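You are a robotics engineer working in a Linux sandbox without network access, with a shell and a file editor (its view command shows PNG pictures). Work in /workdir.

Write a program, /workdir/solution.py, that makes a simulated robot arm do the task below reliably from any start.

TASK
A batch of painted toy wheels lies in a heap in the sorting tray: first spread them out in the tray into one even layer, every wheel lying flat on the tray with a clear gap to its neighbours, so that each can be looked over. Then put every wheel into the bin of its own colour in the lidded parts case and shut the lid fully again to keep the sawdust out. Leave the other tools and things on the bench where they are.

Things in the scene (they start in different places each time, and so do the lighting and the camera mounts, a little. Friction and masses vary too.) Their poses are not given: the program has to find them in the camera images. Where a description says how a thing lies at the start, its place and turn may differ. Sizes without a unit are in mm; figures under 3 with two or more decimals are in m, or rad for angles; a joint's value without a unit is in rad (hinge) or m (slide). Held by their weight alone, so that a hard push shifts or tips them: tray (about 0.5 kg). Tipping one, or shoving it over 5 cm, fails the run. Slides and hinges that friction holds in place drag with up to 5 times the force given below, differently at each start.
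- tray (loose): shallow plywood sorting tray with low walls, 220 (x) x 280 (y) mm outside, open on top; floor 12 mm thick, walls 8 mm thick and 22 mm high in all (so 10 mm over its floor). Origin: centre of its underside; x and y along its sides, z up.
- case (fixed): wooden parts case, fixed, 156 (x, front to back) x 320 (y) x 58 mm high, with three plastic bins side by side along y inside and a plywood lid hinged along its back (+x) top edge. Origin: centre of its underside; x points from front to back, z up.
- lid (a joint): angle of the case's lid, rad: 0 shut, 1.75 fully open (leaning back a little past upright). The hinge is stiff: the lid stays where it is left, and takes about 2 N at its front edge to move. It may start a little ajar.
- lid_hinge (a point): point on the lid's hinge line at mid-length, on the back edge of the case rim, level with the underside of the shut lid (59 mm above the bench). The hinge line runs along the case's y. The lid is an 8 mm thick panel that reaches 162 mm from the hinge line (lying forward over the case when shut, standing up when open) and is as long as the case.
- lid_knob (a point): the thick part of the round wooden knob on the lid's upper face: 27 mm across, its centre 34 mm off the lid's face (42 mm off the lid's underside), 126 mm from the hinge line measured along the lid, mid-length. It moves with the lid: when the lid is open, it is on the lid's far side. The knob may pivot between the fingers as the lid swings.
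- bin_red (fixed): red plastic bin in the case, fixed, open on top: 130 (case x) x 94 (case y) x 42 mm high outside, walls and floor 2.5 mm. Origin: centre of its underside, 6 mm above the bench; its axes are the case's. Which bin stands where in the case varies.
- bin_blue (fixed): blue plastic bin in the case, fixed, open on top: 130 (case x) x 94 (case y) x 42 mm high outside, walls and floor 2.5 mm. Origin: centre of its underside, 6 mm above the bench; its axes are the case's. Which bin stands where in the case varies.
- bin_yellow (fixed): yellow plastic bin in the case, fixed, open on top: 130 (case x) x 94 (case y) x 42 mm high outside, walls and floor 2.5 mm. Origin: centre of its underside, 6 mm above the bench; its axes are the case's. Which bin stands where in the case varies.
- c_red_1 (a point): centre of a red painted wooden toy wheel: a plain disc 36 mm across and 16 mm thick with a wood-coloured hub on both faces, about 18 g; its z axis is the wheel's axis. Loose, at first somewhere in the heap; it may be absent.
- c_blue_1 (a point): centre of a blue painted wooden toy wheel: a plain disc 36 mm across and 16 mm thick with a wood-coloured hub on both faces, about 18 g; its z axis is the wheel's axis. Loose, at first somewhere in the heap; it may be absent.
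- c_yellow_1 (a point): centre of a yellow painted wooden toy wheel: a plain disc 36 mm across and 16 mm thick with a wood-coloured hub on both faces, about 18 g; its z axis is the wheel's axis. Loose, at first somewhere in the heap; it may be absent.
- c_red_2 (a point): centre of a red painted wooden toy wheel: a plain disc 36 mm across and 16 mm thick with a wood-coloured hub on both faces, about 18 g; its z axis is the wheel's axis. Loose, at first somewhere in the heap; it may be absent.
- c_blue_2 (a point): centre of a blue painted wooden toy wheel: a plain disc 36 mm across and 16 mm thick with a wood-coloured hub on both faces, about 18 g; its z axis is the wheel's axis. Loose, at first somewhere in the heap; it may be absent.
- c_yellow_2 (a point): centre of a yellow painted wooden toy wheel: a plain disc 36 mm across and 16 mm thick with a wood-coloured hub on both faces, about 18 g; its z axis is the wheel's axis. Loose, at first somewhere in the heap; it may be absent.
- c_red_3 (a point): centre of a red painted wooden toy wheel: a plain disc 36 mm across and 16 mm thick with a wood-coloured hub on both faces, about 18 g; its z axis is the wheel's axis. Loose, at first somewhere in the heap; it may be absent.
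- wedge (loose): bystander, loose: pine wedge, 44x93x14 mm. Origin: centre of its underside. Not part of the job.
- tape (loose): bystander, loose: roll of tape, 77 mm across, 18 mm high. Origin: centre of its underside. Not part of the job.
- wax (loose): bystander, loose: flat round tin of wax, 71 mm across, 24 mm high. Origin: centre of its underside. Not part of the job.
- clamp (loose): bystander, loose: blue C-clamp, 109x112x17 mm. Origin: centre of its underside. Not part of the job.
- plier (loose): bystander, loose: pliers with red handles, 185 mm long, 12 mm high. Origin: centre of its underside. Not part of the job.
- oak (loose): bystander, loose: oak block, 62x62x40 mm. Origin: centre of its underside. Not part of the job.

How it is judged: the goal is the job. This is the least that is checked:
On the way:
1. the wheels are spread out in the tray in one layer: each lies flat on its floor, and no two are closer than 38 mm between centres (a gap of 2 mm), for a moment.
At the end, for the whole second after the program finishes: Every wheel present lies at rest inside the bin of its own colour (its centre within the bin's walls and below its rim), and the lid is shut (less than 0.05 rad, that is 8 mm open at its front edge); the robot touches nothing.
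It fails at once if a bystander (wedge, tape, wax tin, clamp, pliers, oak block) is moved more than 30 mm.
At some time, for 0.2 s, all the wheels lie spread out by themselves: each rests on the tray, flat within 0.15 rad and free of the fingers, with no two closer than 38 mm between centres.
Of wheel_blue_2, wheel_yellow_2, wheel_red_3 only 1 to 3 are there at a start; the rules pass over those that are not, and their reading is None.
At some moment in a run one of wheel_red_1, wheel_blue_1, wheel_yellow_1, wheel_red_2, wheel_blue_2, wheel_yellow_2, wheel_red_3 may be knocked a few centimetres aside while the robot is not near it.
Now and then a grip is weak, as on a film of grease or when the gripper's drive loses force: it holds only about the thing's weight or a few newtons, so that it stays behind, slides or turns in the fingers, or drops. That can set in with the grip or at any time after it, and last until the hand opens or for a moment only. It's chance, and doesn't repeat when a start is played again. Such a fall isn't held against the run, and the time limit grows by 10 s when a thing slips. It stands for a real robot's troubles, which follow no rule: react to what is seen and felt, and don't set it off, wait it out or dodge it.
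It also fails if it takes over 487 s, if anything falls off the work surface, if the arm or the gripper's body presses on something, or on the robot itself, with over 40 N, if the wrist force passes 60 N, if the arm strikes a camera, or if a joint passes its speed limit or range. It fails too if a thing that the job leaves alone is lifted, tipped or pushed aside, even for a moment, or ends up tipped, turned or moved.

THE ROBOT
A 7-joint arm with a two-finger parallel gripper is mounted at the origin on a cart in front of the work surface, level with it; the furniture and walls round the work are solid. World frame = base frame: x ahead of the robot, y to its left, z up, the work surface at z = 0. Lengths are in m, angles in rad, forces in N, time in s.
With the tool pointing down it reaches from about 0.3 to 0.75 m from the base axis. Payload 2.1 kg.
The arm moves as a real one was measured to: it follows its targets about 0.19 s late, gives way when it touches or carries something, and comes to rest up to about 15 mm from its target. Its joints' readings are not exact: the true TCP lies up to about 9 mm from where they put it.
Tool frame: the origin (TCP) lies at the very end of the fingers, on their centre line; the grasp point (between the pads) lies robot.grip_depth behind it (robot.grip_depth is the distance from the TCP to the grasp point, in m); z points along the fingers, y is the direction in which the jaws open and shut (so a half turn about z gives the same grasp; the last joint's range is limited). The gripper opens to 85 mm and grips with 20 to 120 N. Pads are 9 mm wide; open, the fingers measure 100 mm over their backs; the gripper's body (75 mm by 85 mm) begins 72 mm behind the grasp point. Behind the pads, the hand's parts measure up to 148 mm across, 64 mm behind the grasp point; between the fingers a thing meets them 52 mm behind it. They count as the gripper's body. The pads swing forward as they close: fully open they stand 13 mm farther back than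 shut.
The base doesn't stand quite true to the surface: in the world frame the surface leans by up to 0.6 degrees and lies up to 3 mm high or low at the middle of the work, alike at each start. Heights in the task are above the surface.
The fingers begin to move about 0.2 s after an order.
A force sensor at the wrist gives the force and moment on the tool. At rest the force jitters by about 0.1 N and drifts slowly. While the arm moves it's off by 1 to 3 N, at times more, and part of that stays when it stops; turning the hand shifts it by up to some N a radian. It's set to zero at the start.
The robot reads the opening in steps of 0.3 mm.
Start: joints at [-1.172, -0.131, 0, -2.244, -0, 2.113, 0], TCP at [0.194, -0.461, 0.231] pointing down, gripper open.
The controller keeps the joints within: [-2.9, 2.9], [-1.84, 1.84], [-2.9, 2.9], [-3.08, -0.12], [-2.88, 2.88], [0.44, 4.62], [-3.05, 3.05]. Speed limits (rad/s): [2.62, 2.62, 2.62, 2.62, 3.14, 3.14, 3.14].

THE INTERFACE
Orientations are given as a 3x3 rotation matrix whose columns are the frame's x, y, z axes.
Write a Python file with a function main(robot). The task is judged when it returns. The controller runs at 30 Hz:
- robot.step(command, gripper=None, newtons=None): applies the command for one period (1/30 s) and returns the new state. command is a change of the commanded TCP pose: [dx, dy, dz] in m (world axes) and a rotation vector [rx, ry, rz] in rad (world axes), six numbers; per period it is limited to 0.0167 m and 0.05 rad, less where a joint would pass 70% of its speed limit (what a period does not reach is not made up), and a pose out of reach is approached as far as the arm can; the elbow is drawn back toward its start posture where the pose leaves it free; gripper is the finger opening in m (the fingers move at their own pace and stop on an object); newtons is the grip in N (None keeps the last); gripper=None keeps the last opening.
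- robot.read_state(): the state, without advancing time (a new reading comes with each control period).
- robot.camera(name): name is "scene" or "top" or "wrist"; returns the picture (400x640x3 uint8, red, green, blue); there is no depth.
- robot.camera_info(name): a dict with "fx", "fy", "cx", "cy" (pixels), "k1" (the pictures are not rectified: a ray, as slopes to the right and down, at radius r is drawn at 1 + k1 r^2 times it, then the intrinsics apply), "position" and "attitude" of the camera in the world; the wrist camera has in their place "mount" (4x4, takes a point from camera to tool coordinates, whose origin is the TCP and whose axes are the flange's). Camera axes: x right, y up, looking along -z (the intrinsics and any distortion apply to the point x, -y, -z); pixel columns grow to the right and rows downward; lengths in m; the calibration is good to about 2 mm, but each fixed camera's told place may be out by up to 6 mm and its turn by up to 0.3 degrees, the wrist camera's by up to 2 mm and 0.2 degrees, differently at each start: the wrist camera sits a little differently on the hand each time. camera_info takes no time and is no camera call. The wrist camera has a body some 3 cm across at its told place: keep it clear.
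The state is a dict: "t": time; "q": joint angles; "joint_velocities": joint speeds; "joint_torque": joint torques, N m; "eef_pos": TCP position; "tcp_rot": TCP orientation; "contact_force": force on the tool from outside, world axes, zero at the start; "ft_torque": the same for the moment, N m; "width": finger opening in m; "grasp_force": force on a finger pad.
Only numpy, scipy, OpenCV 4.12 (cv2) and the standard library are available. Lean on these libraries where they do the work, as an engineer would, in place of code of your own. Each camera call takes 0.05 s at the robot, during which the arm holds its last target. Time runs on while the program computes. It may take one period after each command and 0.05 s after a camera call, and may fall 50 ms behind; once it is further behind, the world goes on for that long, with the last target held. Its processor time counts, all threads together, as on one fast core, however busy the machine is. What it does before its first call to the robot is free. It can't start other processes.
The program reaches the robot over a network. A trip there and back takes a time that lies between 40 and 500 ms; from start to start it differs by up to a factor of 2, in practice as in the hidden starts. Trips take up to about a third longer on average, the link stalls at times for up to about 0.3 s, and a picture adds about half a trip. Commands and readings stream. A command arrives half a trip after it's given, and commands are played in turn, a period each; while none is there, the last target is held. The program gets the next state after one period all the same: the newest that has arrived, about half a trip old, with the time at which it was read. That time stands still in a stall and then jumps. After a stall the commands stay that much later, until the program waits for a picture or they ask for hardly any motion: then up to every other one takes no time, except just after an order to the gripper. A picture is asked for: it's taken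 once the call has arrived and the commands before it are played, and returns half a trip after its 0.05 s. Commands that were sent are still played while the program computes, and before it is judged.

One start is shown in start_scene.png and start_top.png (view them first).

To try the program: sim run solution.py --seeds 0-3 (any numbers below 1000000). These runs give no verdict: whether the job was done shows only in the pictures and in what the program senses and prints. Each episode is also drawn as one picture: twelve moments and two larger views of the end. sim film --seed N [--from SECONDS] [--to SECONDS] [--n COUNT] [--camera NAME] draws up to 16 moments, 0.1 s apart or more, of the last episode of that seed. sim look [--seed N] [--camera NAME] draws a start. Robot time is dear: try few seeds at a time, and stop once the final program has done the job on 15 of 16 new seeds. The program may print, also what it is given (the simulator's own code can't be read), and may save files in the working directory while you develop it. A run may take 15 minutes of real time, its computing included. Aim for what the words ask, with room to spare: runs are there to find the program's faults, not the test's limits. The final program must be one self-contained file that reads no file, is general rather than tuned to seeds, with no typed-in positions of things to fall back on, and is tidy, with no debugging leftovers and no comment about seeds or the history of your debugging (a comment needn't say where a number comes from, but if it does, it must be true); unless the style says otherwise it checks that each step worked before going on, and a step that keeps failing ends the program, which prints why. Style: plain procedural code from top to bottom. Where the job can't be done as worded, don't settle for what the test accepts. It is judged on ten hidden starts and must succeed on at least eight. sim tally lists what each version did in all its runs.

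View /workdir/start_scene.png

View /workdir/start_top.png

```bash
cd /workdir; ls -la; sim --help; sim run --help; sim look --help; sim film --help; nproc; python3 -V
```

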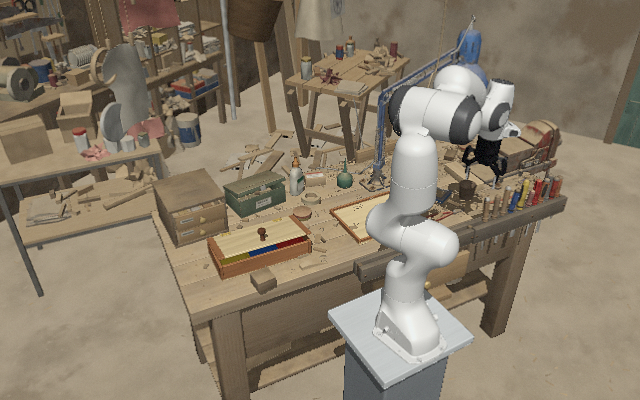

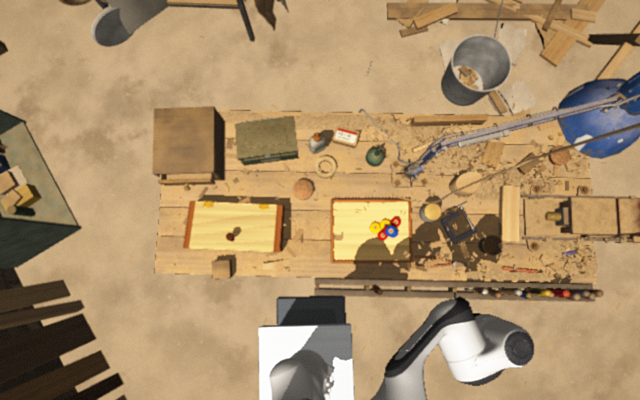

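```text
total 856
drwxr-xr-x  3 agent agent   4096 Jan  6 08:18 .
drwxr-xr-x 23 root  root    4096 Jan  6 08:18 ..
drwxr-xr-x  2 agent agent   4096 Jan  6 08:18 pics
-rw-r--r--  1 agent agent 442229 Jan  1  1970 start_scene.png
-rw-r--r--  1 agent agent 419600 Jan  1  1970 start_top.png
usage: sim [-h] {run,look,film,tally} ...

positional arguments:
  {run,look,film,tally}

options:
  -h, --help            show this help message and exit
usage: sim run [-h] [--seeds SEEDS] [--film] program

positional arguments:
  program

options:
  -h, --help     show this help message and exit
  --seeds SEEDS
  --film
usage: sim look [-h] [--seed SEED] [--camera CAMERA]

options:
  -h, --help       show this help message and exit
  --seed SEED
  --camera CAMERA
usage: sim film [-h] [--seed SEED] [--from START] [--to STOP] [--n N]
                [--camera CAMERA]

options:
  -h, --help       show this help message and exit
  --seed SEED
  --from START
  --to STOP
  --n N
  --camera CAMERA
4
Python 3.13.15
```

```bash
cd /workdir; for s in 0 1 2 3 4 5; do sim look --seed $s --camera top; done; sim look --seed 0 --camera wrist; ls pics; sim tally
```

```text
picture: /workdir/pics/look_1.png
picture: /workdir/pics/look_2.png
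picture: /workdir/pics/look_3.png
picture: /workdir/pics/look_4.png
picture: /workdir/pics/look_5.png
picture: /workdir/pics/look_6.png
picture: /workdir/pics/look_7.png
look_1.png
look_2.png
look_3.png
look_4.png
look_5.png
look_6.png
look_7.png
no runs yet
```

```bash
cd /workdir; python3 -c "
import cv2,numpy as np
ims=[cv2.imread(f'pics/look_{i}.png') for i in range(1,7)]
print(ims[0].shape)
c=[cv2.resize(i[90:320,130:560],None,fx=2,fy=2,interpolation=cv2.INTER_CUBIC) for i in ims]
cv2.imwrite('m.png',np.vstack([np.hstack(c[0:2]),np.hstack(c[2:4]),np.hstack(c[4:6])]))"
```

View /workdir/m.png

View /workdir/pics/look_7.png

```text
(400, 640, 3)
```

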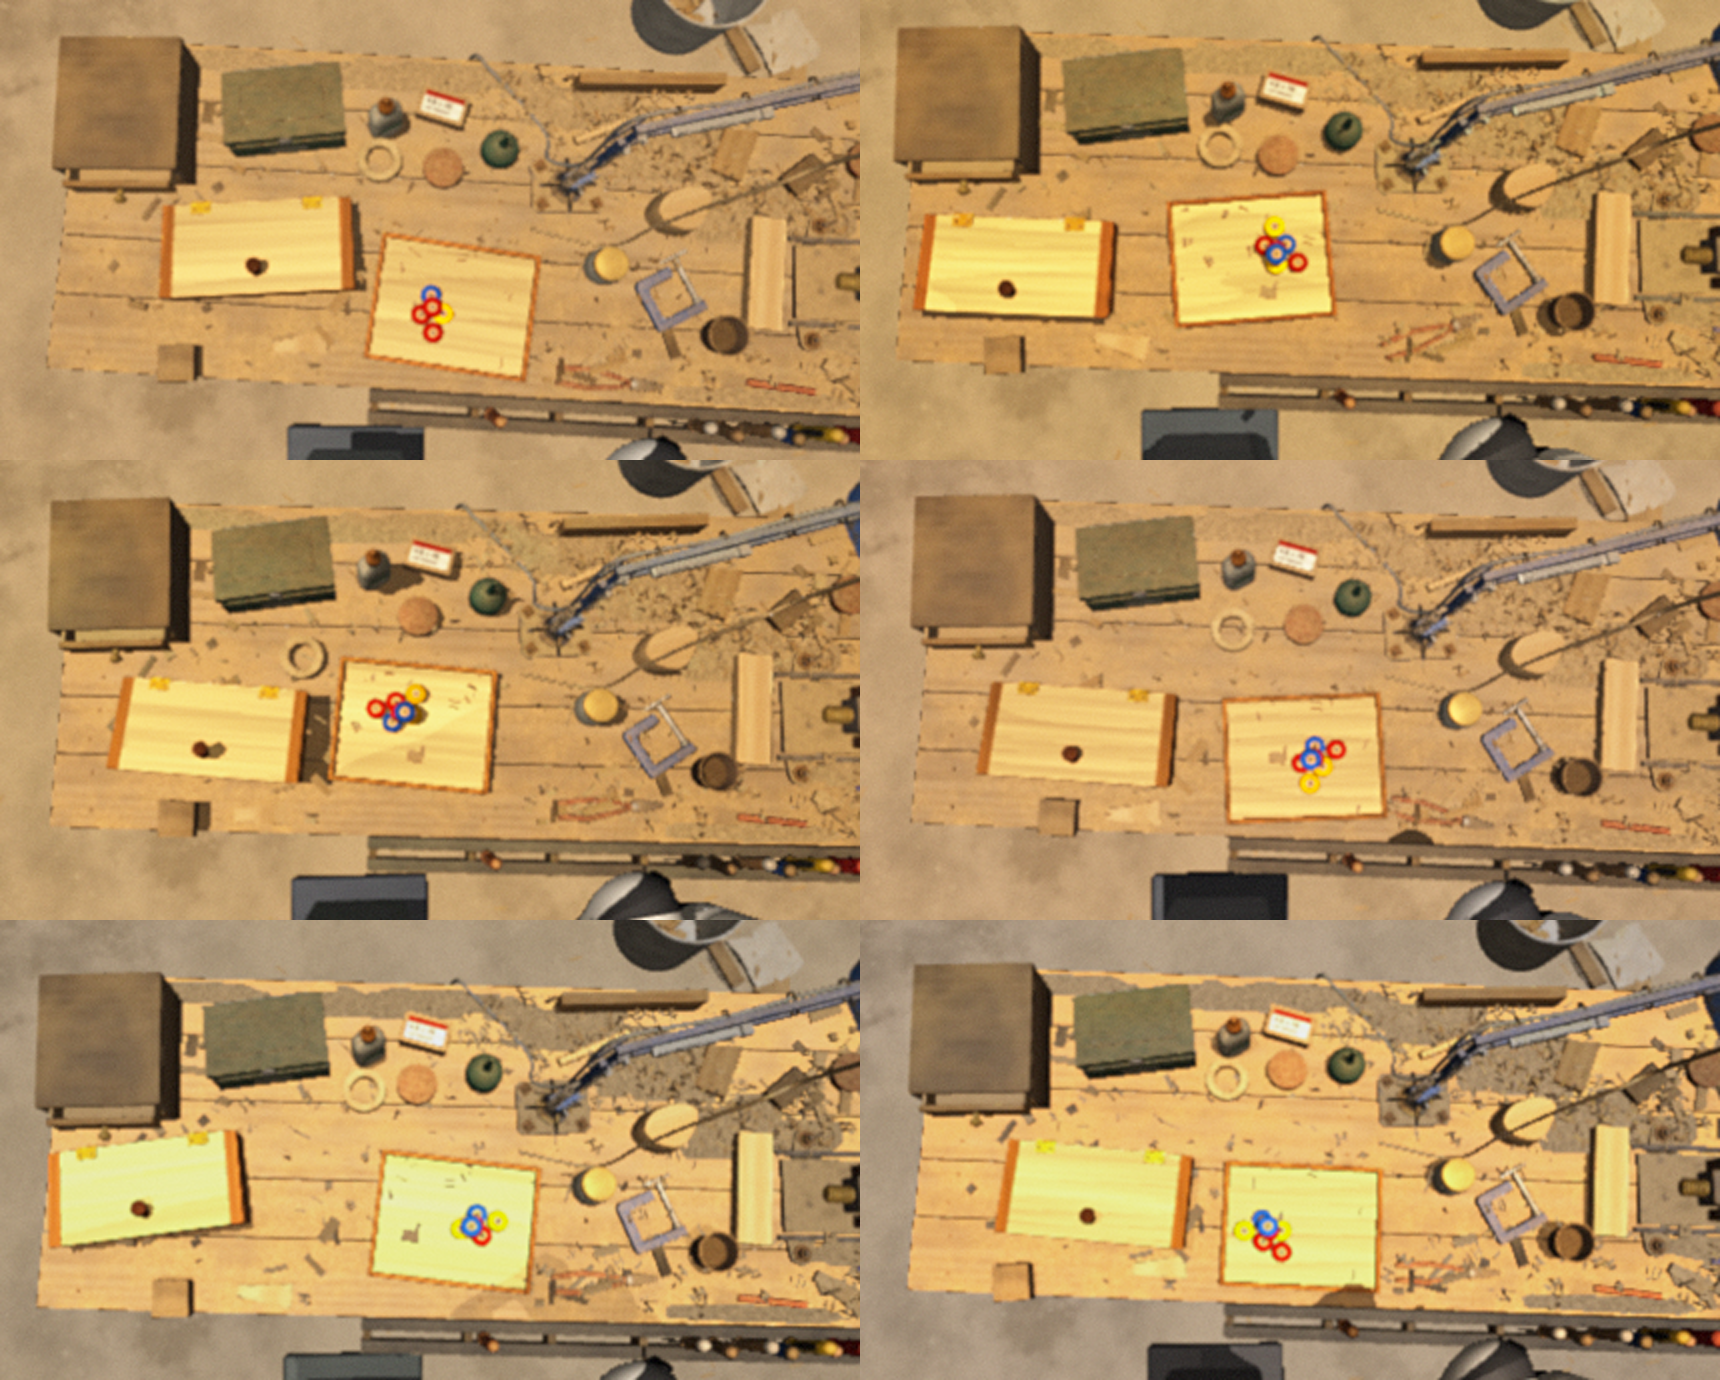

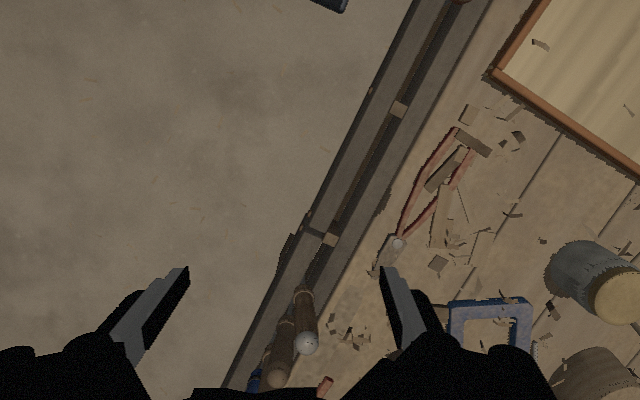

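```bash
cd /workdir; mkdir -p d; cat > e1.py <<'E'
import numpy as np, cv2, pickle
np.set_printoptions(precision=4,suppress=True)
def main(robot):
    print(robot.grip_depth, [a for a in dir(robot) if a[0]!='_'])
    inf={}
    for n in ('scene','top','wrist'):
        inf[n]=robot.camera_info(n); print(n,inf[n])
    print(robot.read_state())
    pickle.dump((inf,robot.camera('top'),robot.camera('scene'),robot.read_state()),open('d/e1.pkl','wb'))
E
sim run e1.py --seeds 0
```

```text
seed 0: ran (2.5 s)
  peaks (forces smoothed over 0.04 s; joint_speed as a share of its limit): {'wrist_N': 0.05, 'joint_speed': 0.0}
  printed:
    0.0187 ['PlanningError', 'camera', 'camera_info', 'grip_depth', 'read_state', 'step']
    scene {'fx': 512.865760489754, 'fy': 512.865760489754, 'cx': 324.5072142215156, 'cy': 195.47004053219533, 'k1': -0.02679158545396413, 'position': array([-0.8009,  0.7096,  1.1221]), 'attitude': array([[-0.52  ,  0.4509, -0.7254],
           [-0.8535, -0.3082,  0.4202],
           [-0.0341,  0.8377,  0.5451]])}
    top {'fx': 419.26074759036726, 'fy': 419.26074759036726, 'cx': 317.9233872583187, 'cy': 198.16105185927356, 'k1': -0.025170990136723945, 'position': array([ 0.3957, -0.0557,  1.4764]), 'attitude': array([[ 0.0026,  0.9891, -0.147 ],
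           [-1.    ,  0.002 , -0.0049],
           [-0.0045,  0.147 ,  0.9891]])}
    wrist {'fx': 389.44297841881183, 'fy': 389.44297841881183, 'cx': 322.2177494573496, 'cy': 197.3902115465715, 'k1': 0.0008701627771694266, 'mount': array([[-0.0004, -0.9555, -0.2949, -0.0824],
           [-1.    ,  0.0003,  0.0003, -0.018 ],
           [-0.0002,  0.2949, -0.9555, -0.1719],
           [ 0.    ,  0.    ,  0.    ,  1.    ]])}
    {'t': 0.0, 'q': array([-1.172 , -0.1318,  0.    , -2.2444, -0.    ,  2.1126,  0.    ]), 'joint_velocities': array([-0.0014, -0.0012, -0.0015, -0.0006,  0.0007,  0.0024,  0.0007]), 'joint_torque': array([ -0.3048, -26.3265,  -0.3956,  23.1542,   0.6761,   2.391 ,
             0.0768]), 'eef_pos': array([ 0.1941, -0.4606,  0.2313]), 'tcp_rot': array([[ 0.3883, -0.9215,  0.    ],
           [-0.9215, -0.3883, -0.    ],
           [ 0.    ,  0.    , -1.    ]]), 'contact_force': array([0., 0., 0.]), 'ft_torque': array([-0.0018, -0.0011, -0.0027]), 'grasp_force': 0.0, 'width': 0.08547}
1 run
```

```bash
cd /workdir; cat > e2.py <<'E'
import numpy as np, cv2, pickle, time
from scipy.spatial.transform import Rotation as Rot
np.set_printoptions(precision=4,suppress=True)
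def down(yaw,tilt=0):
    return Rot.from_euler('z',yaw).as_matrix()@np.diag([1.,-1,-1])@Rot.from_euler('y',tilt).as_matrix()
def main(robot):
    inf={n:robot.camera_info(n) for n in ('scene','top','wrist')}
    top=robot.camera('top')
    s=robot.read_state(); C={'p':s['eef_pos'].copy(),'R':s['tcp_rot'].copy()}
    log=[];pics=[]
    def step(d,g=None):
        s=robot.step(d,g); C['p']=C['p']+d[:3]; C['R']=Rot.from_rotvec(d[3:]).as_matrix()@C['R']
        log.append((C['p'].copy(),C['R'].copy(),s)); return s
    def move(p,R,v=0.25,g=None):
        dp=np.array(p)-C['p']; dr=Rot.from_matrix(R@C['R'].T).as_rotvec()
        n=int(30*max(0.4,1.57*np.linalg.norm(dp)/v,1.57*np.linalg.norm(dr)/1.1))
        u=np.diff(0.5-0.5*np.cos(np.linspace(0,np.pi,n+1)))
        for k in u: step(np.r_[dp*k,dr*k],g)
        for _ in range(24): s=step(np.zeros(6))
        print('t %.1f err'%s['t'],(s['eef_pos']-C['p'])*1000,Rot.from_matrix(s['tcp_rot']@C['R'].T).as_rotvec(),'F',s['contact_force'])
    def pic():
        im=robot.camera('wrist'); s=step(np.zeros(6)); pics.append((im,s))
    move([0.36,-0.25,0.28],down(-0.5))
    move([0.47,-0.14,0.25],down(0,-0.3)); pic()
    # heap from the top camera
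    h=cv2.cvtColor(top,cv2.COLOR_RGB2HSV); m=(h[...,0]>95)&(h[...,0]<125)&(h[...,1]>140); m[:170]=0;m[290:]=0;m[:,415:]=0;m[:,270:271]=0
    v,u=np.nonzero(m); i=inf['top']; r=i['attitude']@np.array([(np.median(u)-i['cx'])/i['fx'],-(np.median(v)-i['cy'])/i['fy'],-1]); P=i['position']+r*(0.03-i['position'][2])/r[2]
    print(P)
    move([P[0]+.04,P[1],0.13],down(0)); pic()
    move([P[0],P[1],0.09],down(0)); pic()
    move([P[0],P[1],0.09],down(1.0),g=0.055); pic()
    move([P[0],P[1],0.09],down(-1.0),g=0.0); pic()
    for k in range(4): move(C['p']+[0.002,0,0],C['R'],g=0.085)
    move([0.47,0.27,0.28],down(0,-0.3)); pic()
    move([0.45,0.27,0.2],down(0,0)); pic()
    pickle.dump((inf,top,pics,log),open('d/e2_%d.pkl'%int(abs(inf['top']['fx'])*1000+inf['top']['position'][0]*1e5),'wb'))
E
sim run e2.py --seeds 0,2,4 || sim run e2.py --seeds 2-4; ls d
```

```text
seed 0: ran (29.48 s)
  peaks (forces smoothed over 0.04 s; joint_speed as a share of its limit): {'wrist_N': 2.09, 'joint_speed': 0.48}
  printed:
    t 2.9 err [ 1.9756 -4.6919 -4.5334] [-0.0168  0.0033 -0.0157] F [-0.9631 -0.1132 -0.1732]
    t 4.7 err [-0.2205  3.907  -6.4859] [ 0.0048 -0.0174 -0.0226] F [-2.0517 -1.3002  0.6901]
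    [ 0.4826 -0.1404  0.03  ]
    t 6.9 err [-2.1503 -2.9623 -4.2361] [-0.0091  0.0188 -0.0108] F [-1.7778 -0.4653  0.1755]
    t 8.8 err [ 0.5943 -3.6973 -6.6823] [-0.0064  0.0211 -0.0102] F [-1.7933 -0.444  -0.5079]
    t 11.7 err [ 1.1358 -3.3292 -4.0838] [-0.0085  0.017  -0.0123] F [-1.8067 -2.2919  0.1958]
    t 15.9 err [ 0.6774 -4.4617 -4.2147] [-0.0056  0.0168  0.0191] F [-0.2211  0.3768 -0.0736]
    t 17.8 err [-1.3213 -4.458  -4.2117] [-0.0056  0.0168  0.0168] F [-0.2204  0.4504 -0.0634]
    t 19.0 err [-2.7665 -2.576  -4.2215] [-0.0052  0.0167  0.0174] F [-0.4059 -0.2493  0.0378]
    t 20.2 err [-4.5636 -1.8591 -4.2344] [-0.0045  0.0165  0.0171] F [-0.3221  0.0586  0.134 ]
    t 21.4 err [-5.89  -1.377 -3.884] [-0.0043  0.0155  0.0169] F [-0.4499  0.2282  0.1007]
    t 25.1 err [ 0.3842 -5.2241 -4.5139] [-0.0155 -0.0212 -0.0143] F [-1.446  -0.7622  0.2713]
    t 26.9 err [-1.2073  6.4072 -7.8582] [0.0033 0.037  0.0099] F [-2.2111 -0.1613 -0.4573]
seed 2: ran (28.22 s)
  peaks (forces smoothed over 0.04 s; joint_speed as a share of its limit): {'wrist_N': 2.09, 'joint_speed': 0.48}
  printed:
    t 2.8 err [ 1.9137 -4.6808 -4.482 ] [-0.0153  0.0019 -0.016 ] F [-0.1124  0.2503 -0.1278]
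    t 4.6 err [-0.203   2.7606 -5.4227] [ 0.0048 -0.0174 -0.0224] F [0.1244 0.3076 0.2036]
    [ 0.5195 -0.0972  0.03  ]
    t 6.9 err [-2.5362 -3.7398 -2.7198] [-0.0067  0.0149  0.014 ] F [-0.0424  0.4294  0.2103]
    t 8.6 err [ 1.9105 -3.5451 -5.4778] [-0.0072  0.0167 -0.0029] F [ 0.113   0.0965 -0.0845]
    t 11.4 err [ 1.8668 -2.0221 -4.1757] [-0.0064  0.0147 -0.0128] F [-0.505   0.2337 -0.0172]
    t 15.5 err [ 1.2167 -4.3843 -4.3608] [-0.0071  0.0158  0.0178] F [-0.095   0.0866  0.1791]
    t 17.2 err [-0.5412 -2.9386 -4.422 ] [-0.0056  0.0156  0.0161] F [-0.1051 -0.0492 -0.0214]
    t 18.4 err [-2.3925 -1.9809 -4.5003] [-0.0028  0.0152  0.0149] F [0.1542 0.0052 0.0574]
    t 19.6 err [-4.2763 -1.2758 -4.5336] [-0.0012  0.0149  0.0142] F [ 0.0505  0.1236 -0.1138]
    t 20.8 err [-5.4419 -0.7819 -4.0213] [-0.0002  0.0134  0.0137] F [ 0.0994 -0.1319 -0.1044]
    t 24.2 err [ 0.5414 -5.4495 -4.4727] [-0.0152 -0.0208 -0.0143] F [0.1056 0.3891 0.0602]
    t 26.1 err [-0.0923  1.8683 -2.6364] [0.006  0.0254 0.0027] F [-0.2045 -0.3122  0.5144]
seed 4: ran (29.72 s)
  peaks (forces smoothed over 0.04 s; joint_speed as a share of its limit): {'wrist_N': 2.1, 'joint_speed': 0.48}
  printed:
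    t 2.9 err [ 1.9222 -4.7163 -4.5001] [-0.0163  0.0028 -0.0158] F [ 0.4086 -0.1795  0.2898]
    t 4.7 err [-0.3303  3.4837 -5.996 ] [ 0.0048 -0.0175 -0.0227] F [ 1.531  -0.2071 -0.1913]
    [ 0.4641 -0.2271  0.03  ]
    t 7.2 err [-2.9761 -2.8976 -2.6251] [-0.0083  0.019  -0.0113] F [ 0.9749 -0.4368  0.276 ]
    t 9.0 err [ 0.4613 -2.5248 -6.1088] [-0.0048  0.0216 -0.0093] F [ 1.2607 -0.4336 -0.0034]
    t 11.8 err [ 1.2691 -2.305  -4.1155] [-0.0028  0.0166 -0.0135] F [ 1.5481  0.0035 -0.1276]
    t 16.0 err [ 0.1066 -4.3363 -4.1847] [-0.0027  0.0172  0.0186] F [ 0.1826 -0.2065  0.133 ]
    t 17.8 err [-1.0423 -2.5769 -4.2153] [-0.002   0.0169  0.017 ] F [ 0.2831 -0.0493  0.3184]
    t 19.0 err [-2.5174 -1.4524 -4.2731] [-0.     0.016  0.016] F [ 0.126  -0.225   0.4461]
    t 20.2 err [-4.0126 -0.3853 -4.3015] [0.0013 0.0154 0.0154] F [ 0.2868 -0.1302  0.0612]
    t 21.4 err [-5.4302  0.5091 -4.2223] [0.002  0.0147 0.015 ] F [-0.0813  0.0267  0.0784]
    t 25.6 err [ 0.5579 -5.37   -4.5281] [-0.0152 -0.0209 -0.0144] F [ 1.0111 -0.6401 -0.0803]
    t 27.5 err [-0.5856  2.8708 -3.899 ] [0.0055 0.0279 0.0041] F [ 0.92   -0.6342 -0.0426]
seed 0 drawn, picture: /workdir/pics/film_4_0.png
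seed 2 drawn, picture: /workdir/pics/film_4_2.png
seed 4 drawn, picture: /workdir/pics/film_4_4.png
3 run
e1.pkl
e2_457416.pkl
e2_458831.pkl
e2_459034.pkl
```

```bash
cd /workdir; python3 -c "
import cv2,numpy as np,pickle,glob
for k,f in enumerate(sorted(glob.glob('d/e2*'))):
    inf,top,pics,log=pickle.load(open(f,'rb'))
    ims=[p[0] for p in pics]+[top,top*0]
    cv2.imwrite(f'm{k}.png',np.vstack([np.hstack(ims[i:i+3]) for i in (0,3,6)])[...,::-1])
    print(inf['wrist'],inf['top'])
"
```

View /workdir/m0.png

View /workdir/m1.png

View /workdir/m2.png

```text
{'fx': 389.44297841881183, 'fy': 389.44297841881183, 'cx': 322.2177494573496, 'cy': 197.3902115465715, 'k1': 0.0008701627771694266, 'mount': array([[-3.98392972e-04, -9.55542447e-01, -2.94853308e-01,
        -8.23680386e-02],
       [-9.99999903e-01,  3.24780479e-04,  2.98627816e-04,
        -1.80473992e-02],
       [-1.89588955e-04,  2.94853398e-01, -9.55542483e-01,
        -1.71928615e-01],
       [ 0.00000000e+00,  0.00000000e+00,  0.00000000e+00,
         1.00000000e+00]])} {'fx': 419.26074759036726, 'fy': 419.26074759036726, 'cx': 317.9233872583187, 'cy': 198.16105185927356, 'k1': -0.025170990136723945, 'position': array([ 0.38156205, -0.07405121,  1.50054759]), 'attitude': array([[-0.02912672,  0.98922549, -0.14347325],
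       [-0.9994844 , -0.03076273, -0.00919733],
       [-0.01351186,  0.14313139,  0.98961146]])}
{'fx': 389.44297841881183, 'fy': 389.44297841881183, 'cx': 322.2177494573496, 'cy': 197.3902115465715, 'k1': 0.0008701627771694266, 'mount': array([[-3.98392972e-04, -9.55542447e-01, -2.94853308e-01,
        -8.23671812e-02],
       [-9.99999903e-01,  3.24780479e-04,  2.98627816e-04,
        -1.80424152e-02],
       [-1.89588955e-04,  2.94853398e-01, -9.55542483e-01,
        -1.71928682e-01],
       [ 0.00000000e+00,  0.00000000e+00,  0.00000000e+00,
         1.00000000e+00]])} {'fx': 419.26074759036726, 'fy': 419.26074759036726, 'cx': 317.9233872583187, 'cy': 198.16105185927356, 'k1': -0.025170990136723945, 'position': array([ 0.3957079 , -0.055678  ,  1.47639382]), 'attitude': array([[ 0.00264553,  0.98913609, -0.14697887],
       [-0.99998623,  0.0019507 , -0.00487137],
       [-0.00453174,  0.14698974,  0.98912764]])}
{'fx': 389.44297841881183, 'fy': 389.44297841881183, 'cx': 322.2177494573496, 'cy': 197.3902115465715, 'k1': 0.0008701627771694266, 'mount': array([[-3.98392972e-04, -9.55542447e-01, -2.94853308e-01,
        -8.23667946e-02],
       [-9.99999903e-01,  3.24780479e-04,  2.98627816e-04,
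        -1.80422390e-02],
       [-1.89588955e-04,  2.94853398e-01, -9.55542483e-01,
        -1.71927807e-01],
       [ 0.00000000e+00,  0.00000000e+00,  0.00000000e+00,
         1.00000000e+00]])} {'fx': 419.26074759036726, 'fy': 419.26074759036726, 'cx': 317.9233872583187, 'cy': 198.16105185927356, 'k1': -0.025170990136723945, 'position': array([ 0.39773751, -0.0681103 ,  1.46844265]), 'attitude': array([[-0.03271426,  0.98834991, -0.14864126],
       [-0.99946061, -0.03277806,  0.00202113],
       [-0.00287459,  0.1486272 ,  0.98888912]])}
```

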